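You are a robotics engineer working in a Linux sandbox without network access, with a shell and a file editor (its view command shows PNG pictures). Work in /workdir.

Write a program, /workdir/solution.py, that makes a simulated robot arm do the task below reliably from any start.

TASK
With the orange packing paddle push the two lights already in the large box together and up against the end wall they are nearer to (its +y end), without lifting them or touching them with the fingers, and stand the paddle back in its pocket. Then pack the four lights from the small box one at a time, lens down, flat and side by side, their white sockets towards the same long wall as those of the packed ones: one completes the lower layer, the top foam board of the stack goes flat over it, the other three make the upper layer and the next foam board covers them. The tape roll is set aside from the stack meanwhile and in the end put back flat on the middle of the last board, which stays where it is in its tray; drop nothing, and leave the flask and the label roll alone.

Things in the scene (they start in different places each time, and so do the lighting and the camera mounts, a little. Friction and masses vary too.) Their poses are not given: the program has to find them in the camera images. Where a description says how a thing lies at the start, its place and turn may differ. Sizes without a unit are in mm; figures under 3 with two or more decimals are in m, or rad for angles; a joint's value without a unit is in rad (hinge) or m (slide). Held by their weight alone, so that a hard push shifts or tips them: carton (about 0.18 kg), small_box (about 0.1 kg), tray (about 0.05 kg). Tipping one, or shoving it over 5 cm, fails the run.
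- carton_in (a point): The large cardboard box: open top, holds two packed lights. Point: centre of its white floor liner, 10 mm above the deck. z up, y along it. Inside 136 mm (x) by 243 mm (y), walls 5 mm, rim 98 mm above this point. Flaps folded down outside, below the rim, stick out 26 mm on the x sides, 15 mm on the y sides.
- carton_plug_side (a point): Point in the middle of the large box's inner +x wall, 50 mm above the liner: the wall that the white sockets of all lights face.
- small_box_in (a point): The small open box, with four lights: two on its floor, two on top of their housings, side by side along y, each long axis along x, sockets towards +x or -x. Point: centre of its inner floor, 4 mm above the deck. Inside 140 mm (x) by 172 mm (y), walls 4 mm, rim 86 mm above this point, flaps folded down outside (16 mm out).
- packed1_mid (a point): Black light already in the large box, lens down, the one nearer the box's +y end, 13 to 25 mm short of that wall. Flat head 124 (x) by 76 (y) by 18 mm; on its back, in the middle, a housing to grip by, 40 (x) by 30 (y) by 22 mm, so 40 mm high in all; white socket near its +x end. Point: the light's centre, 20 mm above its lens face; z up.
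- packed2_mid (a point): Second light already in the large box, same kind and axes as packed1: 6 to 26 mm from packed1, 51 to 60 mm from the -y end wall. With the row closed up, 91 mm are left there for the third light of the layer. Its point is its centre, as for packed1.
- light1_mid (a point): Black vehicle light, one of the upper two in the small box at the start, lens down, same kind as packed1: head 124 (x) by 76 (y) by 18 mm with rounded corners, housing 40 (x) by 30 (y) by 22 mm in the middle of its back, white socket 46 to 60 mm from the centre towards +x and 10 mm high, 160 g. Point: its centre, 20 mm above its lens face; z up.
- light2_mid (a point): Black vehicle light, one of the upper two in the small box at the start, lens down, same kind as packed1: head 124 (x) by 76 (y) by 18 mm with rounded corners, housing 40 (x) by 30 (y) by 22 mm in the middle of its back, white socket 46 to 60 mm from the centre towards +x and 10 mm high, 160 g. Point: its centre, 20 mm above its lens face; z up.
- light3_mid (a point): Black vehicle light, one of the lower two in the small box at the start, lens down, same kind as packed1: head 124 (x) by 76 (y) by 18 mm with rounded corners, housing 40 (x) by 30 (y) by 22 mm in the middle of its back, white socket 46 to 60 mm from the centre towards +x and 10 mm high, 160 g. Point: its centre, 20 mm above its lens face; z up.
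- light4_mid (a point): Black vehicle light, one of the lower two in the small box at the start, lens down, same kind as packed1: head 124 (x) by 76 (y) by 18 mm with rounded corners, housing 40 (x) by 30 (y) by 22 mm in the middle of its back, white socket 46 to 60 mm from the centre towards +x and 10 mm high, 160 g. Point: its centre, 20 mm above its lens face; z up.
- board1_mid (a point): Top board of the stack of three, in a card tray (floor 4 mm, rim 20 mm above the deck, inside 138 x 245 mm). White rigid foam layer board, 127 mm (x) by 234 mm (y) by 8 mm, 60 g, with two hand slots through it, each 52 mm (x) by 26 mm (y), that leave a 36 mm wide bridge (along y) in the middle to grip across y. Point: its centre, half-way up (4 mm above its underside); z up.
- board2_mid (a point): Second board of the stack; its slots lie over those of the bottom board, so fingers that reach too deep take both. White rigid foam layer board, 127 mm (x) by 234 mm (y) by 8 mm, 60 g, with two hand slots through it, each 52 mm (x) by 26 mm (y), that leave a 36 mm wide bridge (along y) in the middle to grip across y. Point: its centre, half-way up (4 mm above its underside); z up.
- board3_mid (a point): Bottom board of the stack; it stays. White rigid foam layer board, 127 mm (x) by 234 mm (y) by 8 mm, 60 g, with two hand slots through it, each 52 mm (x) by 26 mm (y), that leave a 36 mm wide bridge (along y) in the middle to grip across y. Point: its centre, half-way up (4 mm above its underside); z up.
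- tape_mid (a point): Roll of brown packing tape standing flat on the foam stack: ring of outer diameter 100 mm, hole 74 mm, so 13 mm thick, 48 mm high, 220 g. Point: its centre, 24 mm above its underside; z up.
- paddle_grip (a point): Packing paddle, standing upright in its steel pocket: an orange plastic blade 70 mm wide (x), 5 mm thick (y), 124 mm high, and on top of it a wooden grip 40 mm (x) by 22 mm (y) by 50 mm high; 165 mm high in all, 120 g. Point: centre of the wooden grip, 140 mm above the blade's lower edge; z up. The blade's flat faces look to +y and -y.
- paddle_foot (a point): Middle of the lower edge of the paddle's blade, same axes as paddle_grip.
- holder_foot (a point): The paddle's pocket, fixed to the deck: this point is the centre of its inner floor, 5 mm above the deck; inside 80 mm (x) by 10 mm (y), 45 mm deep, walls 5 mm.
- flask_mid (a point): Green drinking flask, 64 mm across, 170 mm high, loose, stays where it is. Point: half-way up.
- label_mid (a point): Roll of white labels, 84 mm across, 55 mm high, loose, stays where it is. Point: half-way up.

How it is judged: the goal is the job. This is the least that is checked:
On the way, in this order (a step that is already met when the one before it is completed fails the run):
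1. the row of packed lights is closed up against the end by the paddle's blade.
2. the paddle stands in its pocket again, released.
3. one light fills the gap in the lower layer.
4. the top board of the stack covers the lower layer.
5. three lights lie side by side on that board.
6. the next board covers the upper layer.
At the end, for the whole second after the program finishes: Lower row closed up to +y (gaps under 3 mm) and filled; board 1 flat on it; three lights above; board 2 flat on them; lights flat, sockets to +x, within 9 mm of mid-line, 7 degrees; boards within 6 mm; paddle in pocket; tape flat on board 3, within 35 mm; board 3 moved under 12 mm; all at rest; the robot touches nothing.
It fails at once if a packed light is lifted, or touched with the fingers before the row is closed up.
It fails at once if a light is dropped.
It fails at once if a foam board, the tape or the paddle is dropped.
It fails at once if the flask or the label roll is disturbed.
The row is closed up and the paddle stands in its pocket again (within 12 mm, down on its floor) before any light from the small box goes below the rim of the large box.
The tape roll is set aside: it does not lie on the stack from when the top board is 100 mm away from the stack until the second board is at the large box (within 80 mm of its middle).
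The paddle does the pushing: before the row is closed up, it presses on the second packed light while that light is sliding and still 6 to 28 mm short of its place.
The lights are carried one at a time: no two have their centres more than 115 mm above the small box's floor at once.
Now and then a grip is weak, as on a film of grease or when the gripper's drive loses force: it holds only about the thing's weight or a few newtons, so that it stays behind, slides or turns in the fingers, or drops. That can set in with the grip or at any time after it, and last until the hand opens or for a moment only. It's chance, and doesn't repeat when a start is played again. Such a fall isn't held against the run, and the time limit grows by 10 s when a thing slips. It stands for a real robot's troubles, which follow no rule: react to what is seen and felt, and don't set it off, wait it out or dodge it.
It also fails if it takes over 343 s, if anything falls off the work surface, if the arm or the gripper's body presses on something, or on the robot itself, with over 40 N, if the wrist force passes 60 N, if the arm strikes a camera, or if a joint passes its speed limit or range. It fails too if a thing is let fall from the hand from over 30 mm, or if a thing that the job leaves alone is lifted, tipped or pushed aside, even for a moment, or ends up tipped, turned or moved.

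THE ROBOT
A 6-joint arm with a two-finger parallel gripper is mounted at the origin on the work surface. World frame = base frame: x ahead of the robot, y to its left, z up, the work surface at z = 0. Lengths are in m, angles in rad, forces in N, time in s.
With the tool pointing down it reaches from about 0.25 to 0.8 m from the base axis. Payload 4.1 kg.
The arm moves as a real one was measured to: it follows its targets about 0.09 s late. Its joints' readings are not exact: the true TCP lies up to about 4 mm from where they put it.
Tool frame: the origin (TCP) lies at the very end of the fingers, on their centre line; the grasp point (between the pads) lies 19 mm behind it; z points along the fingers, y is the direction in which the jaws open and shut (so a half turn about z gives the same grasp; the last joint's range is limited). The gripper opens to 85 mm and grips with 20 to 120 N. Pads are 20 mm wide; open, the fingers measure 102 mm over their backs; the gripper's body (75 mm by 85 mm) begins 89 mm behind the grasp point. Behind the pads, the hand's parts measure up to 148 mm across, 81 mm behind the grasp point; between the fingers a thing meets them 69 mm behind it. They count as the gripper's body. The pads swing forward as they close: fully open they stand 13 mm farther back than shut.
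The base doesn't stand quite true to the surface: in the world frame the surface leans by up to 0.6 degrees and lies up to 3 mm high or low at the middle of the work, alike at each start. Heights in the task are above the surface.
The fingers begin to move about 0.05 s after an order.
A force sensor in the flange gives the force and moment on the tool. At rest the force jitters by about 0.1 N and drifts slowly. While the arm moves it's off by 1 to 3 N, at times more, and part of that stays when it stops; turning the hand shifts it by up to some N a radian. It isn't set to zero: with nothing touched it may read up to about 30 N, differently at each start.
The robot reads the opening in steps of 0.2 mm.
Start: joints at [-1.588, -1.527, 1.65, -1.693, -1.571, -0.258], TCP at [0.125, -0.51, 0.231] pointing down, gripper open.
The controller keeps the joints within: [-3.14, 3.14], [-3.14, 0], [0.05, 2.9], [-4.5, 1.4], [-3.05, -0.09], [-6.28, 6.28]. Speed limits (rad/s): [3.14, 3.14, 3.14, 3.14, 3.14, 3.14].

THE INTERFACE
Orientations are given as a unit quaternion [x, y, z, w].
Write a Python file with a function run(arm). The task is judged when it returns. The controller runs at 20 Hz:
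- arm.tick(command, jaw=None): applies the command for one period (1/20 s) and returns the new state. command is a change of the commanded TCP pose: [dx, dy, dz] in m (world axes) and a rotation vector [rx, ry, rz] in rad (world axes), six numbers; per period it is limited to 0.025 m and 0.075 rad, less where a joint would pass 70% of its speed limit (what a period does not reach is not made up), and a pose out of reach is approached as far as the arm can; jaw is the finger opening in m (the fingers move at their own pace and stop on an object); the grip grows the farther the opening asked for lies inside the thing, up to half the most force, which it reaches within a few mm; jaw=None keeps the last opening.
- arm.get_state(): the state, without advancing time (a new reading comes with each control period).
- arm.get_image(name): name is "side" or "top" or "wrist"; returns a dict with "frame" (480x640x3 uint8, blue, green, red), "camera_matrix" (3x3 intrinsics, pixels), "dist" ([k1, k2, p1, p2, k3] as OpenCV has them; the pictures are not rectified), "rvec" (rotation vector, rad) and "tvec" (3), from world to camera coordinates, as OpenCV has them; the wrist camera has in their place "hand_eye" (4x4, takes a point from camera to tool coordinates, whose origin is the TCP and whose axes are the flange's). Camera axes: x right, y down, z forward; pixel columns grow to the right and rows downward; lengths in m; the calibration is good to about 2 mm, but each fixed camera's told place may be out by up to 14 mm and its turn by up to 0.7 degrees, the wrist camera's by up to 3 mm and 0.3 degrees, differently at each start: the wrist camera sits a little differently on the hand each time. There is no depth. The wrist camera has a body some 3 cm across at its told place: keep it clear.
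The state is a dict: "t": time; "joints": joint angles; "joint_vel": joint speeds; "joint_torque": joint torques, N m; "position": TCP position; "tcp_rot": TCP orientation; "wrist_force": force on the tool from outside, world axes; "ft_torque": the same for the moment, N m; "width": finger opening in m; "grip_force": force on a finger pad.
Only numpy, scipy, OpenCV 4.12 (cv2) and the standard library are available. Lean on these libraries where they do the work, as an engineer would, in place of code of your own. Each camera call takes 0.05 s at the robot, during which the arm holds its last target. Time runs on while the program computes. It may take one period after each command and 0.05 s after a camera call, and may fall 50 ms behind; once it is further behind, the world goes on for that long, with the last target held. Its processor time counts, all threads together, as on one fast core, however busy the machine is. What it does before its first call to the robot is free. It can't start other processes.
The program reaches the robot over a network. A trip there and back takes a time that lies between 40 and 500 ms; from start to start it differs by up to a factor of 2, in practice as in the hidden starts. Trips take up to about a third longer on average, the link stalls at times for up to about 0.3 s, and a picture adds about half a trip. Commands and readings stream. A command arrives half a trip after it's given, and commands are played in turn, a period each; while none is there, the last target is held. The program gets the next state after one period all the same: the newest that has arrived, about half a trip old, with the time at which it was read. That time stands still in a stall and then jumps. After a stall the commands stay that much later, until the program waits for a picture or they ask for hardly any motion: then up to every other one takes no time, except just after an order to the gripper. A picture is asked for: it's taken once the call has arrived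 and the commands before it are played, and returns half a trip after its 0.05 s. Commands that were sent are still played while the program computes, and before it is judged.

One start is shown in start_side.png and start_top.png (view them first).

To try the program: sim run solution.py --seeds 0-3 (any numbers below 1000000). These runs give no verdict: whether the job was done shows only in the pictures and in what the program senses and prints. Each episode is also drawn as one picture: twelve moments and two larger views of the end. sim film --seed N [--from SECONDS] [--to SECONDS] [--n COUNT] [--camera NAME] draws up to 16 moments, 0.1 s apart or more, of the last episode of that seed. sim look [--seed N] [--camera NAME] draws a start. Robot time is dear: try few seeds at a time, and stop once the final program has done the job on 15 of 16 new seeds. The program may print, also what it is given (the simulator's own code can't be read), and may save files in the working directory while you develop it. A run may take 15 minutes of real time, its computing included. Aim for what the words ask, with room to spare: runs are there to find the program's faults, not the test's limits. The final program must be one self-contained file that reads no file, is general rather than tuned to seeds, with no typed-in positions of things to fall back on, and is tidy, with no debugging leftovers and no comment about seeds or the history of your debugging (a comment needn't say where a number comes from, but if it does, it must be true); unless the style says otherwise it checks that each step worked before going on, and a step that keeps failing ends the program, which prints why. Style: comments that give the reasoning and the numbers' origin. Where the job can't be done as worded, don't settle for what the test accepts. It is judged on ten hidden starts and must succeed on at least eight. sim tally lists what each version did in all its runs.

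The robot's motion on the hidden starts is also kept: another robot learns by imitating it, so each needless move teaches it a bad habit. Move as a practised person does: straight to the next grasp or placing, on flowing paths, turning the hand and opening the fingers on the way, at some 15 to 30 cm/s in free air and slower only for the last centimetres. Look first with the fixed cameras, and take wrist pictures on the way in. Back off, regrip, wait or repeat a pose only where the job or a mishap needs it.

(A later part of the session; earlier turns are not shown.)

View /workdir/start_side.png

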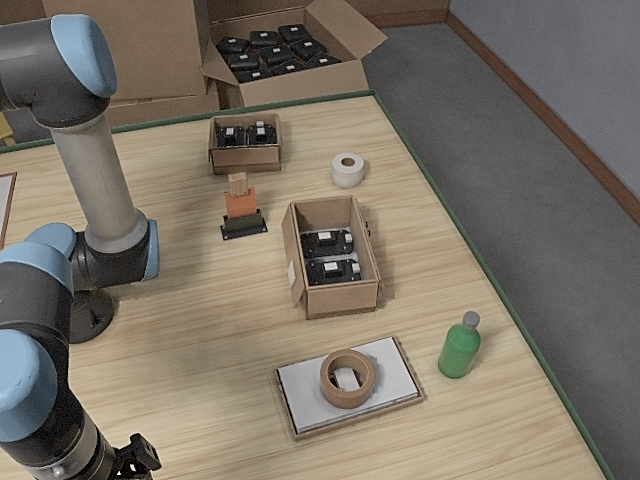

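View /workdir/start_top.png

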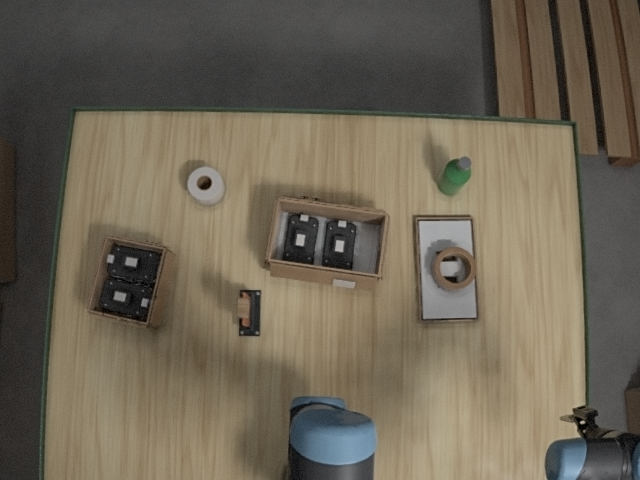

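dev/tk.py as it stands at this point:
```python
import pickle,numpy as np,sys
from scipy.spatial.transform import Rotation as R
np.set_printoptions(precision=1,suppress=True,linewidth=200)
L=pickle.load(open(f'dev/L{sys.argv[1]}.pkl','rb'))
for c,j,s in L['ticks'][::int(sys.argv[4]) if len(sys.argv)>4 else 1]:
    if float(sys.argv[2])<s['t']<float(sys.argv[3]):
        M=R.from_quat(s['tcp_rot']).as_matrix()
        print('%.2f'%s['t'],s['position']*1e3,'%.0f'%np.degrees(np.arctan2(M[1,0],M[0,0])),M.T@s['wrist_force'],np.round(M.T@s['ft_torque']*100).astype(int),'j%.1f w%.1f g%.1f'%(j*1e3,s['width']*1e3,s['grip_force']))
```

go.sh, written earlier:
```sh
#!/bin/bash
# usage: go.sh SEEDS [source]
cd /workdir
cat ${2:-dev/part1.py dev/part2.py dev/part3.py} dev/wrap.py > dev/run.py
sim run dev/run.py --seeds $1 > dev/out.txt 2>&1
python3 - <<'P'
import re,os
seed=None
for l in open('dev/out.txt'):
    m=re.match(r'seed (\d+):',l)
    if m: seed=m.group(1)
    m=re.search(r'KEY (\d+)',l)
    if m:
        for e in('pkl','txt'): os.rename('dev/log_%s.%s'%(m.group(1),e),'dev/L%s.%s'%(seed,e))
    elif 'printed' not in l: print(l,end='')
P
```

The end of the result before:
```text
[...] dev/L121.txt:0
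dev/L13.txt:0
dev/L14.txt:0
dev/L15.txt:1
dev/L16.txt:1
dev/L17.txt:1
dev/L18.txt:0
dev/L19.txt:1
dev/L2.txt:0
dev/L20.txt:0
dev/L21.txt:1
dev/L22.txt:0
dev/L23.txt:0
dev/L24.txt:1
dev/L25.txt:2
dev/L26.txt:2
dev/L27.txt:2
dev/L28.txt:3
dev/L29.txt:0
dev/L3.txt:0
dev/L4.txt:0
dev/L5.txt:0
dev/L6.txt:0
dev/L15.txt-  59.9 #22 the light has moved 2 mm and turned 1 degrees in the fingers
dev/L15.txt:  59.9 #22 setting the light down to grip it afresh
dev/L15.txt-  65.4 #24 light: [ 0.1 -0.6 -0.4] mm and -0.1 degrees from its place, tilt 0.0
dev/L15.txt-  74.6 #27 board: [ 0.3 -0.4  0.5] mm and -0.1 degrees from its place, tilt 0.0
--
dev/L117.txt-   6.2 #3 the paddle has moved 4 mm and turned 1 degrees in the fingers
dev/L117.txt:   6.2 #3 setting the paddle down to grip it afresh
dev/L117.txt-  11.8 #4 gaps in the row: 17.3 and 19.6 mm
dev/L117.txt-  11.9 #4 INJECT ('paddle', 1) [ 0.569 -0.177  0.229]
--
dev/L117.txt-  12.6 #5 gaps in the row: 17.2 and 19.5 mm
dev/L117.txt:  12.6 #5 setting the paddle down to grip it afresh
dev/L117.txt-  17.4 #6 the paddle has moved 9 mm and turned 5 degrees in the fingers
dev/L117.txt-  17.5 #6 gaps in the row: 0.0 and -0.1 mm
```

```bash
cd /workdir && cat dev/wrap.py; dev/go.sh 208-211; for s in 208 209 210 211; do echo == $s; grep -v "from its place" dev/L$s.txt; done
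```

```text


import pickle as _pickle, traceback as _tb, builtins as _b
_LOG={'ticks':[],'pics':[],'fits':[],'text':[]}
class _Arm:
    def __init__(s,a): s.a=a
    def tick(s,c,jaw=None):
        st=s.a.tick(c,jaw); _LOG['ticks'].append((np.array(c),jaw,st)); return st
    def get_state(s): return s.a.get_state()
    def get_image(s,n):
        im=s.a.get_image(n); _LOG['pics'].append((n,im,s.a.get_state())); return im
_fit=View.fit
def _f(self,model,T,sigma,*a,**k):
    r=_fit(self,model,T,sigma,*a,**k)
    i=[j for j,p in enumerate(_LOG['pics']) if p[1]['frame'] is self.frame][0]
    _LOG['fits'].append((i,self.camera,model,T,r[0],r[1])); return r
View.fit=_f
_ins=Handler.inspect
_run=run
def run(arm):
    global print
    A=_Arm(arm)
    def print(*a):
        t='%6.1f #%d '%(arm.get_state()['t'],len(_LOG['pics'])-1)+' '.join(str(x) for x in a); _LOG['text'].append(t)
    try: _run(A)
    except Exception: print(_tb.format_exc())
    finally:
        key='%.0f'%(abs(_LOG['pics'][0][1]['tvec'][0])*1e6)
        _b.print('KEY',key)
        _pickle.dump(_LOG,open('dev/log_%s.pkl'%key,'wb'))
        open('dev/log_%s.txt'%key,'w').write('\n'.join(_LOG['text'])+'\n')
seed 208: ran (81.78 s, 0.48 s of it while the program computed)
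  peaks (forces smoothed over 0.04 s; joint_speed as a share of its limit): {'wrist_N': 5.98, 'joint_speed': 0.51}
seed 209: ran (87.46 s, 0.72 s of it while the program computed)
  peaks (forces smoothed over 0.04 s; joint_speed as a share of its limit): {'wrist_N': 11.47, 'joint_speed': 0.47}
seed 210: ran (94.51 s, 0.68 s of it while the program computed)
  peaks (forces smoothed over 0.04 s; joint_speed as a share of its limit): {'wrist_N': 6.16, 'joint_speed': 0.5}
seed 211: ran (82.31 s, 0.49 s of it while the program computed)
  peaks (forces smoothed over 0.04 s; joint_speed as a share of its limit): {'wrist_N': 5.23, 'joint_speed': 0.5}
seed 208 drawn, picture: /workdir/pics/film_112_208.png
seed 209 drawn, picture: /workdir/pics/film_112_209.png
seed 210 drawn, picture: /workdir/pics/film_112_210.png
seed 211 drawn, picture: /workdir/pics/film_112_211.png
4 run
== 208
   7.4 #3 gaps in the row: 17.7 and 16.3 mm
   9.7 #4 gaps in the row: 0.3 and -0.0 mm
  13.9 #6 the paddle stands in its pocket
  29.1 #11 the tape is set aside
  59.0 #21 the grip on the light is weak: gripping again
  79.8 #28 the tape lies 0.2 mm from the middle of the last board
  80.4 #28 done
== 209
   8.0 #3 gaps in the row: 21.3 and 12.2 mm
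  10.4 #4 gaps in the row: 0.1 and -0.0 mm
  15.0 #6 the paddle stands in its pocket
  31.6 #11 the tape is set aside
  70.4 #25 the board has moved 1 mm and turned 1 degrees in the fingers
  70.4 #25 setting the board down to grip it afresh
  85.5 #29 the tape lies 1.1 mm from the middle of the last board
  86.0 #29 done
== 210
   8.3 #3 gaps in the row: 21.6 and 12.0 mm
  10.6 #4 gaps in the row: -0.1 and -0.0 mm
  14.9 #6 the paddle stands in its pocket
  29.2 #11 the tape has moved 4 mm and turned 0 degrees in the fingers
  29.2 #11 setting the tape down to grip it afresh
  31.3 #12 the tape has moved 2 mm and turned 1 degrees in the fingers
  31.3 #12 setting the tape down to grip it afresh
  37.5 #14 the tape is set aside
  67.5 #25 the light has moved 1 mm and turned 1 degrees in the fingers
  67.5 #25 setting the light down to grip it afresh
  92.3 #32 the tape lies 0.9 mm from the middle of the last board
  92.7 #32 done
== 211
   8.1 #3 gaps in the row: 18.9 and 15.0 mm
  10.4 #4 gaps in the row: -0.1 and 0.0 mm
  14.7 #6 the paddle stands in its pocket
  29.6 #11 the tape is set aside
  80.3 #28 the tape lies 0.9 mm from the middle of the last board
  80.9 #28 done
```

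```bash
cd /workdir && python3 dev/tk.py 210 27.6 34.5; echo; python3 dev/tk.py 210 65.8 71.5;  echo; python3 dev/tk.py 209 69 73.5
```

```text
27.64 [479.9 233.7  91.5] -84 [12.6 -7.2  0.1] [ 4  6 58] j38.0 w38.1 g0.0
27.70 [480.  233.9  82.7] -84 [12.7 -7.   1.8] [ 6  6 59] j38.0 w38.1 g0.0
27.75 [479.9 234.   75.7] -84 [11.9 -8.5  2.3] [ 6  6 59] j38.0 w38.1 g0.0
27.80 [479.9 234.   69.7] -84 [11.5 -8.6  0.4] [ 4  5 59] j38.0 w38.1 g0.0
27.85 [479.9 234.   64.7] -84 [11.7 -7.8  1. ] [ 5  6 59] j38.0 w38.1 g0.0
27.90 [479.9 234.   60.5] -84 [11.8 -7.   0.8] [ 5  6 58] j38.0 w38.1 g0.0
27.95 [479.9 234.   57.1] -84 [11.9 -7.7  0.6] [ 5  6 60] j38.0 w38.1 g0.0
28.00 [479.9 234.   54.4] -84 [11.9 -8.   1. ] [ 5  6 59] j38.0 w38.1 g0.0
28.05 [479.9 234.   52.1] -84 [12.9 -8.3  0.5] [ 5  6 59] j38.0 w38.1 g0.0
28.10 [479.9 234.   50.4] -84 [12.3 -7.4  0.4] [ 5  6 58] j38.0 w38.1 g0.0
28.15 [479.9 234.   49.1] -84 [12.2 -7.8  0.4] [ 6  6 58] j32.0 w38.1 g0.0
28.20 [479.9 234.   48.3] -84 [11.9 -7.7  0.5] [ 3  6 58] j26.0 w38.1 g0.0
28.25 [479.9 234.   48. ] -84 [12.  -7.9  1. ] [ 6  6 59] j20.0 w37.4 g0.0
28.30 [480.  234.   47.8] -84 [11.9 -8.   0.4] [ 4  7 60] j14.0 w31.9 g0.0
28.35 [480.  234.   47.8] -84 [11.9 -8.   0.6] [ 4  7 59] j14.0 w25.9 g0.0
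28.40 [480.  234.   47.8] -84 [12.1 -8.2  0.4] [ 4  7 58] j12.0 w19.9 g0.0
28.45 [480.  234.   47.8] -84 [11.7 -7.6  0.3] [ 5  6 59] j10.0 w14.3 g0.0
28.50 [480. 234.  48.] -84 [11.7 -7.7  0.9] [ 1 -2 65] j4.0 w13.4 g3.3
28.55 [479.9 234.   48.1] -84 [12.1 -8.3  1.8] [ 7  5 61] j4.0 w11.8 g19.9
28.60 [479.9 234.   48.2] -84 [11.6 -8.1  1.9] [ 7 -5 63] j4.0 w10.2 g41.6
28.64 [480.  234.   48.3] -84 [11.8 -8.1  2.1] [ 9  1 61] j4.0 w9.0 g59.0
28.70 [479.9 234.   48.3] -84 [11.7 -8.3  1.8] [ 9  3 60] j4.0 w9.0 g58.9
28.75 [480.  234.   48.4] -84 [12.4 -7.3 -0.7] [-6 25 51] j4.0 w8.8 g55.2
28.79 [480.  234.   48.4] -84 [12.2 -8.   0.7] [ 6 18 56] j4.0 w8.8 g56.1
28.85 [479.9 234.   48.5] -84 [12.1 -8.1  2.1] [12 13 57] j4.0 w11.1 g16.9
28.90 [479.9 234.   49.1] -84 [11.8 -7.7  2.2] [ 6 14 57] j4.0 w11.1 g16.7
28.95 [479.9 234.   49.8] -84 [12.3 -7.2  2.3] [ 2 12 57] j4.0 w11.1 g16.4
29.00 [479.9 234.   50.4] -84 [11.8 -7.9  2.5] [ 2 12 58] j4.0 w11.1 g16.1
29.30 [479.9 234.   51. ] -84 [11.9 -7.7  1.9] [ 5  9 57] j20.0 w11.1 g15.9
29.35 [479.9 234.   51. ] -84 [12.  -7.8  1.9] [ 2  9 57] j20.0 w11.1 g16.7
29.40 [479.9 234.   51. ] -84 [11.6 -7.8  1.9] [ 6 10 56] j20.0 w11.5 g9.5
29.45 [480.  234.   51.1] -84 [12.  -7.7  1.1] [ 2 10 58] j20.0 w18.2 g0.0
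29.50 [480.  234.   51.1] -84 [11.7 -7.7  1.3] [ 3  8 59] j20.0 w19.9 g0.0
29.55 [480.  234.   51.1] -84 [11.8 -7.7  1.1] [ 2  8 57] j20.0 w20.1 g0.0
29.59 [480.  234.   51.1] -84 [12.1 -7.5  1.1] [ 2  8 57] j20.0 w20.1 g0.0
29.64 [480.  234.   51.1] -84 [11.7 -7.9  0.7] [ 3  8 57] j20.0 w20.1 g0.0
29.69 [480.  234.   50.7] -84 [11.9 -7.6  0.6] [ 2  8 59] j20.0 w20.1 g0.0
29.75 [480.  234.   49.9] -84 [11.9 -8.1  0.6] [ 4  8 58] j20.0 w20.1 g0.0
29.80 [480.  234.   49.1] -84 [11.6 -7.8  0.9] [ 3  9 58] j14.0 w20.1 g0.0
29.83 [480.  234.   48.6] -84 [11.9 -7.6  0.5] [ 5  7 57] j14.0 w20.1 g0.0
29.83 [480.  234.   48.6] -84 [11.9 -7.6  0.5] [ 5  7 57] j12.0 w20.1 g0.0
29.83 [480.  234.   48.6] -84 [11.9 -7.6  0.5] [ 5  7 57] j10.0 w20.1 g0.0
29.99 [480.  234.   47.8] -84 [12.  -7.9  0.3] [ 4  6 58] j4.0 w14.1 g0.0
30.05 [480.  234.   47.8] -84 [12.  -7.8  0.4] [ 4  7 59] j4.0 w14.1 g0.0
30.09 [480.  234.   47.8] -84 [11.7 -8.   0.6] [ 4  7 59] j4.0 w14.1 g0.0
30.15 [480. 234.  48.] -84 [11.6 -7.7  0.8] [ 5  7 58] j4.0 w12.7 g0.0
30.20 [480.  234.   48.2] -84 [11.8 -7.8 -0.8] [-10   8  58] j4.0 w11.1 g17.7
30.25 [480.  234.   48.3] -84 [11.8 -7.9 -2.2] [-10   8  59] j4.0 w9.5 g46.5
30.30 [480.  234.   48.4] -84 [11.7 -8.   1.2] [15  7 58] j4.0 w8.5 g59.8
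30.35 [480.  234.   48.4] -84 [11.7 -8.2  0.7] [15  5 59] j4.0 w8.5 g59.8
30.40 [480.  234.   48.5] -84 [11.5 -8.1  0.1] [ 2  5 59] j4.0 w8.5 g60.1
30.45 [480.  234.   48.5] -84 [11.8 -8.2  0.8] [ 9  3 60] j4.0 w8.5 g60.0
30.50 [480.  234.   48.5] -84 [11.4 -8.2  0.5] [ 9  2 59] j4.0 w8.5 g60.0
30.54 [480.  234.   48.5] -84 [11.7 -8.1  0.2] [10  2 59] j4.0 w8.5 g60.0
30.60 [480.  234.   48.5] -84 [11.4 -8.4  0.5] [11  1 59] j4.0 w8.5 g60.0
30.64 [479.9 234.   48.5] -84 [11.6 -8.   3. ] [11  6 58] j4.0 w8.5 g59.8
30.70 [479.8 234.   49.3] -84 [11.5 -8.   3.7] [12  7 58] j4.0 w8.5 g59.7
30.75 [479.8 234.   50.7] -84 [11.9 -7.2  3.2] [13  8 58] j4.0 w9.0 g51.1
30.79 [479.7 234.   52.6] -84 [11.6 -7.5  3.7] [11  8 57] j4.0 w9.0 g51.2
30.85 [479.7 234.   56.8] -84 [12.1 -7.7  3.4] [12 10 57] j4.0 w9.0 g50.5
30.90 [479.7 234.3  61.7] -84 [13.4 -7.1  4.2] [10 15 60] j4.0 w9.0 g50.5
30.94 [479.7 235.2  66.4] -84 [13.6 -7.4  2.9] [11 20 59] j4.0 w9.2 g50.5
31.00 [479.7 237.7  73. ] -84 [12.5 -7.3  3. ] [11 22 57] j4.0 w9.2 g50.4
31.38 [478.9 248.   86.4] -84 [12.  -8.   3.3] [12 10 58] j4.0 w9.2 g50.4
31.43 [478.9 248.   86.3] -84 [12.1 -7.7  3.1] [12  9 60] j4.0 w9.2 g50.4
31.48 [478.9 247.8  86.3] -84 [11.7 -8.3  3.4] [13  6 60] j4.0 w9.2 g50.4
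31.52 [478.9 247.2  86.1] -84 [11.5 -8.3  3.6] [13  3 60] j10.9 w9.2 g50.4
31.57 [479.  246.   85.6] -84 [10.4 -9.4  2.2] [12  2 58] j10.9 w9.2 g50.5
31.62 [479.1 244.1  84.8] -84 [10.5 -9.2  3. ] [18  0 58] j10.9 w9.7 g40.9
31.67 [479.2 241.9  83.8] -84 [10.9 -8.4  2.5] [13  3 57] j10.9 w10.9 g20.5
31.73 [479.3 238.5  81.6] -84 [11.1 -7.4  2.7] [10  8 57] j10.9 w11.1 g19.4
31.77 [479.4 236.2  79.2] -84 [11.8 -6.9  2.6] [ 8 14 58] j10.9 w11.1 g19.4
31.82 [479.4 234.8  76.5] -84 [11.8 -7.2  2.7] [ 8 12 57] j10.9 w11.1 g19.4
31.88 [479.4 234.2  73.5] -84 [12.1 -6.9  3.6] [ 8  9 58] j10.9 w11.1 g19.4
31.93 [479.4 234.   70.5] -84 [11.7 -7.5  2.3] [10  4 57] j10.9 w11.1 g19.4
31.98 [479.4 233.9  67.7] -84 [12.  -8.1  2.7] [11  4 60] j10.9 w11.1 g19.4
32.02 [479.4 233.9  65.2] -84 [11.9 -8.   2.8] [11  5 60] j10.9 w11.1 g19.4
32.08 [479.4 233.9  63. ] -84 [11.6 -7.6  3. ] [10  3 59] j10.9 w11.1 g19.4
32.12 [479.4 233.9  61.1] -84 [11.9 -7.4  2.7] [11  5 60] j10.9 w11.1 g19.4
32.17 [479.4 233.9  59.6] -84 [12.4 -7.1  2.3] [11  4 59] j10.9 w11.1 g19.4
32.23 [479.4 233.9  57.9] -84 [12.6 -7.8  2.7] [10  5 58] j10.9 w11.1 g19.4
32.27 [479.4 233.9  56.9] -84 [11.6 -8.   2.8] [11  5 59] j10.9 w11.1 g19.4
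32.33 [479.4 233.9  56.2] -84 [11.5 -7.8  2.8] [10  5 59] j10.9 w11.1 g19.4
32.37 [479.4 233.9  55.9] -84 [11.9 -7.6  2.7] [10  4 59] j10.9 w11.1 g19.4
32.42 [479.4 233.9  55.7] -84 [11.7 -7.7  3.1] [10  6 60] j10.9 w11.1 g19.4
32.48 [479.4 233.9  55.6] -84 [11.8 -7.7  2.8] [11  5 58] j10.9 w11.1 g19.4
32.52 [479.4 233.9  55.6] -84 [11.7 -8.1  2.9] [10  5 58] j10.9 w11.1 g19.4
32.57 [479.4 233.9  55.6] -84 [12.  -7.9  2.8] [10  4 59] j10.9 w11.1 g19.4
32.62 [479.4 233.9  55.6] -84 [11.7 -7.8  2.8] [10  5 59] j10.9 w11.1 g19.4
32.67 [479.4 233.9  55.5] -84 [11.8 -8.   2.7] [10  4 58] j10.9 w11.1 g19.4
32.73 [479.4 233.9  55.1] -84 [11.7 -8.   2.8] [10  4 59] j10.9 w11.1 g19.4
32.77 [479.4 233.9  54.7] -84 [11.9 -7.7  2.7] [10  3 60] j10.9 w11.1 g19.4
32.83 [479.4 233.9  54.3] -84 [12.1 -8.   3. ] [10  6 59] j10.9 w11.1 g19.4
32.88 [479.4 233.9  53.9] -84 [11.4 -8.   3. ] [10  5 59] j10.9 w11.1 g19.4
32.92 [479.4 233.9  53.5] -84 [11.9 -7.4  2.8] [10  4 59] j10.9 w11.1 g19.4
32.98 [479.4 233.9  53.1] -84 [12.2 -7.8  2.8] [11  6 58] j10.9 w11.1 g19.4
33.02 [479.4 233.9  52.7] -84 [11.9 -7.8  2.3] [11  4 59] j10.9 w11.1 g19.4
33.07 [479.4 233.9  52.4] -84 [11.7 -7.9  2.8] [12  5 58] j10.9 w11.1 g19.4
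33.12 [479.4 233.9  51.9] -84 [12.2 -8.   2.4] [11  5 59] j10.9 w11.1 g19.4
33.17 [479.4 233.9  51.5] -84 [12.  -8.1  2.3] [11  4 60] j10.9 w11.1 g19.4
33.23 [479.4 233.9  51.1] -84 [11.8 -8.2  3.6] [ 9  5 58] j10.9 w11.1 g19.4
33.27 [479.4 233.9  50.7] -84 [11.5 -8.4  2.9] [11  6 59] j10.9 w11.1 g19.4
33.33 [479.4 233.9  50.3] -84 [11.8 -8.2  2.9] [11  4 59] j10.9 w11.1 g19.4
33.38 [479.4 233.9  49.9] -84 [12.1 -8.2  2.4] [10  5 59] j10.9 w11.1 g19.5
33.42 [479.5 233.9  49.6] -84 [12.  -8.9  1.2] [ 7  7 59] j10.9 w11.1 g19.6
33.48 [479.6 233.9  49.2] -84 [12.8 -8.7 -0.9] [-4  4 59] j10.9 w11.1 g19.8
33.52 [479.7 234.   49. ] -84 [12.8 -9.  -2.7] [-13   3  58] j10.9 w11.1 g19.8
33.58 [479.7 234.   48.7] -84 [12.8 -8.6 -3.7] [-13  10  56] j20.0 w11.1 g19.9
33.62 [479.8 233.9  48.5] -84 [12.4 -9.3 -3.2] [-5  3 57] j20.0 w11.1 g19.9
33.67 [479.6 233.9  49. ] -84 [11.  -7.8  0.2] [-20  -6  59] j20.0 w11.1 g19.5
33.73 [479.6 233.9  49.5] -84 [12.  -8.   0.5] [ 1  6 59] j20.0 w16.9 g0.0
33.77 [479.6 233.9  49.7] -84 [11.6 -8.4  0.9] [ 2  5 59] j20.0 w19.9 g0.0
33.83 [479.6 233.9  49.8] -84 [11.8 -8.4  0.8] [ 0  6 60] j20.0 w20.1 g0.0
33.88 [479.5 233.9  49.7] -84 [11.8 -8.   0.9] [ 0  6 60] j20.0 w20.1 g0.0
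33.92 [479.5 234.   49.7] -84 [11.5 -8.2  0.7] [-1  5 60] j20.0 w20.1 g0.0
33.97 [479.5 234.   49.6] -84 [11.9 -7.9  0.8] [ 0  4 59] j20.0 w20.1 g0.0
34.02 [479.6 234.   49.2] -84 [12.  -7.8  0.7] [ 3  5 59] j20.0 w20.1 g0.0
34.08 [479.8 234.   48.8] -84 [12.2 -7.6  0.4] [ 3  6 58] j20.0 w20.1 g0.0
34.12 [479.9 234.   48.4] -84 [12.  -8.2  0.3] [ 4  7 60] j14.0 w20.1 g0.0
34.17 [480.  234.   48.1] -84 [12.  -8.6  0.3] [ 5  7 58] j14.0 w20.1 g0.0
34.23 [480.  234.   47.9] -84 [12.1 -8.1  0.3] [ 5  8 58] j12.0 w20.1 g0.0
34.27 [480.  234.   47.9] -84 [12.1 -8.1  0.5] [ 5  8 59] j10.0 w14.8 g0.0
34.33 [480.  234.   47.9] -84 [11.9 -8.   0.1] [ 3  6 59] j4.0 w14.1 g0.0
34.37 [480.  234.   48.1] -84 [11.8 -8.2  1.1] [14  2 59] j4.0 w12.2 g0.6
34.42 [480.  234.   48.3] -84 [12.1 -8.   2.3] [ 8  8 58] j4.0 w10.6 g26.0
34.48 [480.  234.   48.4] -84 [11.8 -8.1  1.2] [15  8 57] j4.0 w8.5 g60.8

65.82 [ 600.1 -370.6   38.4] -2 [ 8.3 10.6  0.1] [-5  5 -5] j54.0 w54.1 g0.0
65.87 [ 600.1 -370.6   35.2] -2 [ 7.9 11.5  0.2] [-5  6 -3] j54.0 w54.1 g0.0
65.92 [ 600.2 -370.7   32.5] -2 [ 8.6 10.8  0.5] [-5  7 -2] j54.0 w54.1 g0.0
65.97 [ 600.2 -370.7   30.3] -2 [7.9 9.8 0.6] [-5  5 -2] j54.0 w54.1 g0.0
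66.02 [ 600.1 -370.7   28.6] -2 [ 8.2 10.5 -0.4] [-4  4 -2] j54.0 w54.1 g0.0
66.07 [ 600.1 -370.7   27.4] -2 [7.8 9.6 0.2] [-4  5 -2] j48.0 w54.1 g0.0
66.11 [ 600.1 -370.7   26.8] -2 [7.9 9.6 0.4] [-4  5 -3] j42.0 w54.1 g0.0
66.17 [ 600.2 -370.7   26.3] -2 [8.  9.7 0.2] [-5  6 -4] j40.0 w53.4 g0.0
66.22 [ 600.2 -370.7   26.2] -2 [ 8.3 10.2  0.5] [-6  6 -3] j40.0 w47.8 g0.0
66.27 [ 600.2 -370.7   26.2] -2 [8.  9.8 0.2] [-5  6 -3] j38.0 w41.8 g0.0
66.32 [ 600.2 -370.7   26.3] -2 [8.  9.4 0.5] [ 8  5 -3] j36.0 w40.0 g0.2
66.37 [ 600.2 -370.7   26.3] -2 [ 6.9  8.7 -8.5] [ 35 -44  -5] j30.0 w39.5 g7.6
66.38 [ 600.2 -370.7   26.5] -2 [ 8.3 11.3  0.1] [-21  10  -4] j30.0 w38.8 g20.3
66.38 [ 600.2 -370.7   26.5] -2 [ 8.3 11.3  0.1] [-21  10  -4] j30.0 w38.8 g20.3
66.38 [ 600.2 -370.7   26.5] -2 [ 8.3 11.3  0.1] [-21  10  -4] j30.0 w38.8 g20.3
66.38 [ 600.2 -370.7   26.5] -2 [ 8.3 11.3  0.1] [-21  10  -4] j30.0 w38.8 g20.3
66.62 [ 600.3 -370.8   27.1] -2 [ 8.3  9.9 -0.9] [-9  8 -4] j30.0 w36.3 g61.4
66.67 [ 600.3 -370.8   27.1] -2 [ 8.1 10.  -1. ] [-8  7 -4] j30.0 w36.3 g61.4
66.72 [ 600.3 -370.8   27. ] -2 [ 8.1 10.1 -1.2] [-8  8 -4] j30.0 w36.3 g61.4
66.77 [ 600.3 -370.8   27.1] -2 [ 8.2 10.3 -0.8] [-12   9  -4] j30.0 w36.3 g61.1
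66.82 [ 600.2 -370.8   26.9] -2 [ 8.3 10.   0.1] [-14  11  -4] j30.0 w37.2 g46.1
66.87 [ 600.2 -370.8   26.9] -2 [ 8.1 10.   0.2] [-10   7  -3] j30.0 w37.2 g46.1
66.92 [ 600.2 -370.8   26.9] -2 [8.1 9.8 0.2] [-10   6  -3] j30.0 w37.2 g46.1
66.97 [ 600.2 -370.8   26.9] -2 [ 8.4 10.   0.5] [-12   8  -4] j30.0 w37.2 g46.1
67.02 [ 600.1 -370.7   27.1] -2 [8.  9.8 2.2] [-6  5 -4] j30.0 w37.2 g45.9
67.07 [ 600.1 -370.6   27.8] -2 [ 7.9 10.3  2.7] [-6  6 -4] j30.0 w37.2 g45.9
67.53 [ 600.1 -370.7   35.7] -2 [ 7.9 10.3  2.6] [-8  8 -3] j38.5 w37.2 g45.9
67.58 [ 600.1 -370.7   35.7] -2 [8.  9.9 2.7] [-7  7 -2] j38.5 w37.2 g45.9
67.63 [ 600.1 -370.6   35.7] -2 [7.9 9.8 1.8] [-10   5  -3] j38.5 w37.9 g37.8
67.68 [ 600.1 -370.6   35.6] -1 [7.8 9.4 2.6] [-7  6 -4] j38.5 w38.6 g23.5
67.72 [ 600.  -370.7   35.5] -1 [8.1 9.8 2.5] [-7  8 -4] j38.5 w38.6 g23.1
67.78 [ 600.  -370.7   35.3] -1 [7.7 9.9 2. ] [-7  9 -5] j38.5 w38.6 g23.1
67.83 [ 600.  -370.7   35.2] -1 [7.9 9.9 1.8] [-7 11 -4] j38.5 w38.6 g23.1
67.88 [ 600.  -370.7   35.2] -1 [7.9 9.8 2.3] [-7 12 -4] j38.5 w38.6 g23.1
67.92 [ 600.  -370.7   35.2] -1 [7.8 9.9 1.9] [-6 11 -4] j38.5 w38.6 g23.1
67.97 [ 600.  -370.7   35.2] -1 [8.1 9.9 2.1] [-7 10 -4] j38.5 w38.6 g23.1
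68.03 [ 599.9 -370.7   35.2] -1 [ 8.2 10.   1.9] [-6 12 -4] j38.5 w38.6 g23.1
68.08 [ 599.9 -370.7   35.2] -1 [ 7.7 10.1  1.8] [-7 12 -4] j38.5 w38.6 g23.1
68.13 [ 599.9 -370.7   35.2] -1 [ 8.1 10.4  2. ] [-8  9 -4] j38.5 w38.6 g23.1
68.18 [ 599.9 -370.7   35.2] -1 [ 8.  10.3  1.9] [-6 10 -4] j38.5 w38.6 g23.1
68.23 [ 599.9 -370.7   35.2] -1 [ 8.3 10.   1.6] [-8  9 -4] j38.5 w38.6 g23.1
68.28 [ 599.9 -370.8   35. ] -1 [ 8.2 10.1  1.7] [-8 11 -4] j38.5 w38.6 g23.1
68.33 [ 599.9 -370.7   34.6] -1 [ 8.4 10.2  1.9] [-6 10 -3] j38.5 w38.6 g23.1
68.38 [ 599.9 -370.7   34.2] -1 [ 8.  10.3  1.9] [-5 10 -4] j38.5 w38.6 g23.1
68.43 [ 599.9 -370.7   33.8] -1 [8.4 9.8 1.7] [-6 10 -3] j38.5 w38.6 g23.1
68.48 [ 599.9 -370.7   33.4] -1 [ 8.4 10.   1.3] [-6 11 -3] j38.5 w38.6 g23.1
68.53 [ 599.9 -370.7   33. ] -1 [ 8.6 10.   1.7] [-7 11 -4] j38.5 w38.6 g23.1
68.58 [ 599.9 -370.7   32.6] -1 [ 8.4 10.3  1.1] [-5 10 -3] j38.5 w38.6 g23.1
68.63 [ 599.9 -370.7   32.2] -1 [8.  9.6 1.9] [-7 10 -1] j38.5 w38.6 g23.1
68.67 [ 599.9 -370.7   31.9] -1 [ 8.2 10.   1.4] [-6 10 -2] j38.5 w38.6 g23.1
68.72 [ 599.9 -370.7   31.5] -1 [ 7.9 10.   1.7] [-7 11 -4] j38.5 w38.6 g23.1
68.78 [ 599.9 -370.7   31. ] -1 [8.4 9.6 1.6] [-6 10 -3] j38.5 w38.6 g23.1
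68.83 [ 599.9 -370.7   30.6] -1 [8.1 9.8 1.9] [-5  9 -3] j38.5 w38.6 g23.1
68.88 [ 599.9 -370.7   30.2] -1 [8.2 9.9 1.5] [-6 10 -3] j38.5 w38.6 g23.1
68.93 [ 599.9 -370.7   29.8] -1 [8.3 9.9 1.9] [-6 11 -4] j38.5 w38.6 g23.1
68.98 [ 599.9 -370.7   29.4] -1 [8.1 9.9 1.7] [-6  9 -3] j38.5 w38.6 g23.1
69.03 [ 599.9 -370.7   29.1] -1 [7.9 9.9 1.8] [-6 10 -3] j38.5 w38.6 g23.1
69.08 [ 599.9 -370.7   28.7] -1 [ 8.  10.1  1.8] [-6 11 -3] j38.5 w38.6 g23.1
69.13 [ 599.9 -370.7   28.2] -1 [ 7.8 10.6  1.8] [-6 10 -3] j38.5 w38.6 g23.1
69.17 [ 599.9 -370.7   27.9] -1 [ 8.  10.3  1.7] [-6 11 -4] j38.5 w38.6 g23.1
69.23 [ 599.9 -370.8   27.5] -1 [ 7.1  9.6 -1.3] [-5 -3 -2] j38.5 w38.6 g23.4
69.28 [ 600.  -370.9   27.3] -1 [ 6.6  9.  -3. ] [ -2 -10  -2] j38.5 w38.6 g23.5
69.33 [ 600.1 -371.    27.2] -1 [ 6.2  8.9 -5. ] [ -1 -18  -1] j46.0 w38.6 g23.7
69.38 [ 600.2 -371.    27.1] -1 [ 6.4  8.8 -6.1] [  1 -21   0] j46.0 w38.6 g23.8
69.43 [ 600.2 -371.    27.6] -1 [8.6 9.9 0.4] [-13  20  -3] j46.0 w38.6 g23.1
69.47 [ 600.  -370.8   27.9] -1 [7.9 9.6 0.3] [-6  9 -4] j46.0 w43.4 g0.0
69.53 [ 600.  -370.8   28. ] -1 [ 7.9 10.   0.3] [-7  8 -3] j46.0 w46.0 g0.0
69.58 [ 600.  -370.8   28. ] -1 [ 7.8 10.3  0.3] [-6 10 -4] j46.0 w46.0 g0.0
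69.63 [ 600.  -370.8   28. ] -1 [8.2 9.9 0.7] [-6  9 -4] j46.0 w46.0 g0.0
69.67 [ 600.  -370.8   28. ] -1 [ 8.6 10.3  0.4] [-6 10 -3] j46.0 w46.0 g0.0
69.73 [ 600.  -370.9   27.9] -1 [ 8.2 10.8 -0.2] [-5 12 -3] j46.0 w46.0 g0.0
69.78 [ 600.1 -370.8   27.6] -1 [ 7.8 10.3  0.3] [-6 10 -4] j46.0 w46.0 g0.0
69.83 [ 600.1 -370.8   27.2] -1 [7.9 9.7 0.6] [-6  8 -5] j46.0 w46.0 g0.0
69.88 [ 600.1 -370.8   26.9] -1 [7.7 9.9 0.1] [-6  6 -5] j46.0 w46.0 g0.0
69.93 [ 600.1 -370.7   26.6] -1 [7.6 9.9 0.4] [-6  5 -3] j40.0 w46.0 g0.0
69.98 [ 600.2 -370.8   26.5] -1 [7.7 9.9 0.5] [-7  6 -5] j40.0 w46.0 g0.0
70.03 [ 600.2 -370.7   26.3] -2 [ 7.6 10.1  0.4] [-5  5 -4] j38.0 w46.0 g0.0
70.08 [ 600.2 -370.7   26.3] -2 [ 7.9 10.3  0.7] [-6  6 -6] j36.0 w40.7 g0.0
70.12 [ 600.2 -370.7   26.3] -2 [ 7.8 10.4  0.9] [-13   5  -5] j30.0 w40.0 g0.2
70.18 [ 600.2 -370.8   26.7] -2 [ 8.3 10.5  0.4] [-13  10  -4] j30.0 w38.6 g24.4
70.23 [ 600.3 -370.8   27. ] -2 [ 7.9 10.8  0.4] [-10  10  -4] j30.0 w37.0 g48.6
70.28 [ 600.3 -370.8   27.1] -2 [ 7.9 10.5 -2.3] [-3 -1 -3] j30.0 w36.3 g61.5
70.33 [ 600.3 -370.8   27.1] -2 [ 8.  10.5 -1.1] [-8  7 -4] j30.0 w36.3 g61.4
70.38 [ 600.3 -370.8   27.1] -2 [ 7.9 10.2 -1.2] [-7  7 -4] j30.0 w36.3 g61.4
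70.43 [ 600.3 -370.8   27.1] -2 [ 7.9 10.4 -1.2] [-8  7 -4] j30.0 w36.3 g61.4
70.48 [ 600.3 -370.8   27.1] -2 [ 8.4 10.2  0.7] [-13  13  -5] j30.0 w36.3 g61.2
70.53 [ 600.1 -370.7   27.4] -2 [ 7.8 10.2  2.9] [-5  6 -5] j30.0 w36.3 g61.1
70.58 [ 600.1 -370.6   28.6] -2 [8.1 9.8 2.9] [-7  7 -5] j30.0 w36.3 g61.1
70.63 [ 600.  -370.6   30.6] -2 [7.5 9.8 3.1] [-9  8 -4] j30.0 w36.3 g61.1
70.68 [ 600.  -370.5   33.8] -2 [ 7.4 10.6  3.5] [-8  9 -3] j30.0 w36.3 g61.1
70.73 [ 600.  -370.5   38.5] -2 [ 7.8 10.7  4. ] [-7  8 -3] j30.0 w36.3 g61.1
70.78 [ 599.9 -370.5   44.9] -2 [ 8.  10.6  3.6] [-9  8 -3] j30.0 w36.3 g61.1
70.83 [ 599.9 -370.5   53.1] -2 [8.3 9.8 3.3] [-8  7 -3] j30.0 w36.3 g61.1
70.88 [ 600.  -370.5   61.5] -2 [7.9 8.7 4.8] [-8  8 -3] j30.0 w36.3 g61.1
70.93 [ 600.1 -370.6   75.1] -2 [ 8.6 10.4  2.2] [-7  7 -4] j30.0 w36.3 g61.1
70.98 [ 600.2 -370.7   87.5] -2 [ 8.4 11.6  2.4] [-10   8  -4] j30.0 w36.3 g61.1
71.03 [ 600.3 -370.8   99.5] -2 [ 7.2 10.7  2. ] [-8  8 -4] j30.0 w36.3 g61.1
71.08 [ 600.4 -370.8  110.1] -2 [ 7.6 11.1  1.5] [-8  7 -3] j30.0 w36.3 g61.1
71.13 [ 600.4 -370.7  118.9] -2 [ 6.9 10.6  1.9] [-10   7  -4] j30.0 w36.3 g61.1
71.18 [ 600.5 -370.4  125.9] -2 [ 7.1 10.8  1.1] [-11   5  -3] j30.0 w36.3 g61.1
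71.23 [ 600.5 -369.6  131.7] -2 [ 7.4 11.8  1.7] [-15   7  -4] j30.0 w36.3 g61.1
71.28 [ 600.7 -368.3  135.7] -3 [ 7.6 11.2  2.2] [-16   6  -4] j30.0 w36.3 g61.1
71.33 [ 601.2 -365.6  140.8] -4 [ 7.7 10.4  1.5] [-17   5  -3] j30.0 w36.3 g61.1
71.38 [ 601.9 -362.3  144.6] -6 [7.5 9.7 2.1] [-15   7  -2] j30.0 w36.3 g61.1
71.43 [ 602.8 -358.   147.8] -8 [8.5 9.8 0.7] [-14   5   0] j30.0 w36.3 g61.1
71.48 [ 603.9 -352.9  150.4] -10 [9.1 9.3 2.1] [-14   7   4] j30.0 w36.3 g61.1

69.05 [441.6 310.2  22.1] -89 [ 0.5  9.5 24.7] [-83 -49  20] j54.0 w54.1 g0.0
69.09 [441.7 310.2  20. ] -89 [ 1.   9.3 25.2] [-83 -50  21] j54.0 w54.1 g0.0
69.15 [441.7 310.2  17.6] -89 [ 0.8  8.9 25. ] [-84 -49  20] j54.0 w54.1 g0.0
69.20 [441.7 310.2  16.1] -89 [ 0.7  8.6 25.3] [-83 -50  19] j48.0 w54.1 g0.0
69.25 [441.7 310.2  15.1] -89 [ 1.   8.4 25.3] [-83 -50  19] j42.0 w54.1 g0.0
69.30 [441.7 310.2  14.6] -89 [ 0.7  8.7 25.5] [-83 -49  19] j36.0 w54.1 g0.0
69.35 [441.7 310.2  14.3] -89 [ 1.   8.5 25.1] [-83 -49  20] j36.0 w50.4 g0.0
69.40 [441.7 310.2  14.3] -89 [ 1.   8.6 25.1] [-84 -49  20] j34.0 w44.6 g0.0
69.45 [441.7 310.3  14.3] -89 [ 0.9  8.6 24.8] [-83 -49  19] j32.0 w38.6 g0.0
69.50 [441.7 310.3  14.4] -89 [ 0.7  8.5 25.1] [-83 -49  19] j26.0 w36.0 g0.0
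69.55 [441.8 310.3  14.6] -89 [ 1.4  8.6 24.2] [-88 -48  21] j26.0 w34.4 g17.3
69.60 [441.9 310.3  14.9] -89 [ 0.7  9.3 22.9] [-100  -43   21] j26.0 w33.0 g36.2
69.65 [442.  310.4  15.2] -89 [ 0.2  7.7 23.3] [-71 -56  21] j26.0 w31.0 g60.9
69.70 [442.  310.4  15.2] -89 [ 1.5  8.9 21.6] [-90 -49  21] j26.0 w31.0 g60.9
69.75 [442.  310.4  15.2] -89 [ 1.3  8.6 21.5] [-80 -51  25] j26.0 w31.0 g61.0
69.78 [442.  310.4  15.2] -89 [ 1.1  8.5 21.9] [-79 -52  24] j26.0 w31.0 g61.0
69.85 [441.8 310.3  15. ] -89 [ 1.1  8.9 25.8] [-85 -50  20] j26.0 w34.0 g24.5
69.90 [441.6 310.2  15.2] -89 [ 1.6  8.3 26.6] [-85 -50  21] j26.0 w34.0 g24.5
69.95 [441.6 310.2  16.2] -89 [ 1.   8.1 26.4] [-85 -50  20] j26.0 w34.0 g24.5
70.00 [441.6 310.2  18. ] -89 [ 1.3  8.8 26.6] [-87 -49  20] j26.0 w34.0 g24.5
70.05 [441.7 310.2  20.2] -89 [ 0.5  9.4 26.5] [-85 -50  21] j26.0 w34.0 g24.5
70.10 [441.7 310.3  22.1] -89 [ 0.8  8.6 26.6] [-87 -51  20] j26.0 w34.0 g24.6
70.42 [441.7 310.2  24.1] -89 [ 0.9  8.6 26.6] [-87 -50  20] j34.0 w33.5 g28.7
70.47 [441.7 310.2  24.1] -89 [ 1.1  8.7 26.4] [-87 -51  20] j34.0 w33.5 g28.7
70.52 [441.7 310.3  24.1] -89 [ 0.8  9.  26.7] [-84 -51  21] j34.0 w33.5 g28.7
70.57 [441.6 310.3  24. ] -89 [ 1.1  8.4 26.2] [-83 -51  20] j34.0 w33.5 g28.2
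70.62 [441.3 310.3  23.9] -89 [ 0.7  9.1 26.9] [-87 -51  21] j34.0 w34.2 g22.6
70.67 [441.1 310.4  23.8] -89 [ 0.4  8.7 26. ] [-88 -50  20] j34.0 w34.2 g22.4
70.72 [440.8 310.4  23.7] -89 [ 0.4  9.2 26.5] [-90 -49  19] j34.0 w34.2 g22.4
70.78 [440.7 310.4  23.7] -89 [ 0.7  9.  26.4] [-90 -48  20] j34.0 w34.2 g22.4
70.83 [440.6 310.4  23.7] -89 [ 1.   8.6 26.1] [-89 -49  20] j34.0 w34.2 g22.4
70.88 [440.6 310.4  23.7] -89 [ 1.1  9.3 26.3] [-89 -50  20] j34.0 w34.2 g22.4
70.92 [440.6 310.4  23.7] -89 [ 1.1  8.9 26.3] [-88 -49  20] j34.0 w34.2 g22.4
70.97 [440.6 310.4  23.7] -89 [ 1.1  8.8 26. ] [-89 -50  21] j34.0 w34.2 g22.4
71.02 [440.6 310.4  23.7] -89 [ 1.2  8.8 26.4] [-88 -49  21] j34.0 w34.2 g22.4
71.08 [440.7 310.4  23.6] -89 [ 1.1  8.9 26.2] [-87 -50  21] j34.0 w34.2 g22.4
71.12 [440.7 310.4  23.3] -89 [ 0.9  8.9 26.2] [-89 -49  20] j34.0 w34.2 g22.4
71.17 [440.6 310.4  23. ] -89 [ 1.3  8.8 26.1] [-89 -49  21] j34.0 w34.2 g22.4
71.22 [440.6 310.4  22.5] -89 [ 1.4  8.6 26.3] [-88 -49  22] j34.0 w34.2 g22.4
71.28 [440.6 310.4  22.1] -89 [ 1.4  9.1 25.9] [-88 -49  22] j34.0 w34.2 g22.4
71.32 [440.6 310.4  21.8] -89 [ 1.   9.1 26.1] [-87 -48  21] j34.0 w34.2 g22.4
71.38 [440.6 310.4  21.3] -89 [ 1.1  9.  25.7] [-87 -49  20] j34.0 w34.2 g22.4
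71.42 [440.6 310.4  20.9] -89 [ 1.2  9.2 25.8] [-86 -48  21] j34.0 w34.2 g22.4
71.47 [440.6 310.4  20.5] -89 [ 1.1  8.9 26.1] [-86 -48  20] j34.0 w34.2 g22.4
71.53 [440.6 310.4  20.1] -89 [ 0.8  9.  25.7] [-85 -47  20] j34.0 w34.2 g22.4
71.58 [440.6 310.4  19.7] -89 [ 0.5  8.8 26.2] [-87 -48  22] j34.0 w34.2 g22.4
71.62 [440.6 310.4  19.3] -89 [ 1.   9.  25.9] [-88 -49  22] j34.0 w34.2 g22.4
71.67 [440.6 310.4  18.9] -89 [ 1.1  8.8 25.8] [-87 -48  21] j34.0 w34.2 g22.4
71.72 [440.6 310.4  18.5] -89 [ 1.5  9.  25.6] [-85 -49  21] j34.0 w34.2 g22.4
71.78 [440.6 310.4  18.1] -89 [ 0.7  9.  25.8] [-87 -49  20] j34.0 w34.2 g22.4
71.83 [440.6 310.4  17.7] -89 [ 1.1  8.6 25.2] [-88 -49  21] j34.0 w34.2 g22.4
71.88 [440.6 310.4  17.3] -89 [ 1.1  8.6 26. ] [-86 -48  21] j34.0 w34.2 g22.4
71.92 [440.6 310.4  16.9] -89 [ 0.6  9.2 25.4] [-86 -49  20] j34.0 w34.2 g22.4
71.97 [440.6 310.4  16.5] -89 [ 0.6  9.2 25.5] [-88 -50  21] j34.0 w34.2 g22.4
72.03 [440.6 310.4  16.1] -89 [ 0.8  9.2 25. ] [-98 -48  20] j34.0 w34.2 g22.5
72.08 [440.6 310.4  15.7] -89 [ 1.2  9.2 23.6] [-118  -44   22] j34.0 w34.2 g22.6
72.12 [440.6 310.4  15.4] -89 [ 1.2  9.9 22.7] [-135  -40   22] j34.0 w34.2 g22.6
72.17 [440.6 310.5  15.1] -89 [ 1.3  9.9 21.1] [-158  -38   22] j34.0 w34.2 g22.7
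72.22 [440.7 310.5  14.7] -89 [ 1.7 10.1 19.6] [-178  -34   21] j42.0 w34.2 g22.9
72.27 [440.8 310.5  14.6] -89 [ 2.3 12.5 11. ] [-250   -5   20] j42.0 w34.2 g23.5
72.31 [440.8 310.5  14.8] -89 [ 0.4  9.  21.4] [-134  -57   21] j42.0 w34.2 g22.8
72.37 [440.8 310.5  15.6] -89 [ 1.2  9.2 25. ] [-83 -49  22] j42.0 w36.5 g0.0
72.42 [440.8 310.5  15.9] -89 [ 1.4  9.2 25.1] [-87 -48  22] j42.0 w41.6 g0.0
72.47 [440.7 310.5  16. ] -89 [ 1.3  9.3 25.4] [-87 -49  22] j42.0 w42.0 g0.0
72.53 [440.7 310.4  16. ] -89 [ 1.1  9.  25.5] [-86 -49  22] j42.0 w42.0 g0.0
72.58 [440.7 310.4  15.9] -89 [ 1.2  9.1 25.3] [-89 -48  22] j42.0 w42.0 g0.0
72.62 [440.8 310.4  15.8] -89 [ 1.1  9.3 25.1] [-89 -49  21] j42.0 w42.0 g0.0
72.67 [441.  310.3  15.5] -89 [ 1.4  8.8 25.2] [-88 -50  21] j42.0 w42.0 g0.0
72.72 [441.3 310.3  15.1] -89 [ 1.   8.9 24.7] [-84 -49  20] j36.0 w42.0 g0.0
72.78 [441.5 310.3  14.7] -89 [ 0.9  8.6 25.6] [-83 -51  22] j36.0 w42.0 g0.0
72.83 [441.7 310.3  14.4] -89 [ 1.5  9.1 25.5] [-83 -50  21] j34.0 w42.0 g0.0
72.88 [441.8 310.3  14.3] -89 [ 1.   8.5 25.6] [-83 -52  21] j32.0 w38.3 g0.0
72.92 [441.8 310.3  14.4] -89 [ 0.7  8.9 25.1] [-82 -52  22] j26.0 w36.0 g0.0
72.97 [441.8 310.3  14.6] -89 [ 0.6  8.9 23.9] [-91 -48  20] j26.0 w34.4 g17.3
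73.01 [441.8 310.3  14.8] -89 [ 1.8 10.2 19. ] [-133  -27   20] j26.0 w33.3 g31.1
73.08 [442.  310.4  15.2] -89 [ 0.4  8.2 24.2] [-72 -57  21] j26.0 w31.0 g60.8
73.12 [442.  310.4  15.2] -89 [ 0.8  9.1 22.1] [-87 -50  21] j26.0 w31.0 g60.9
73.17 [442.  310.4  15.2] -89 [ 1.   9.3 21.6] [-94 -49  21] j26.0 w31.0 g60.9
73.22 [442.  310.4  15.2] -89 [ 1.1  9.2 21.6] [-95 -49  20] j26.0 w31.0 g60.9
73.28 [442.  310.4  15.2] -89 [ 0.8  8.9 22.4] [-87 -53  19] j26.0 w31.0 g60.9
73.33 [441.8 310.3  15.4] -89 [ 0.8  8.9 26.8] [-87 -50  21] j26.0 w31.0 g60.5
73.37 [441.6 310.2  16.1] -89 [ 1.2  8.9 26.6] [-87 -50  21] j26.0 w31.0 g60.5
73.42 [441.6 310.2  18.1] -89 [ 1.6  9.3 26.9] [-86 -51  21] j26.0 w31.0 g60.5
73.47 [441.5 310.2  20.9] -89 [ 1.   9.5 27.4] [-88 -51  20] j26.0 w31.0 g60.5
```

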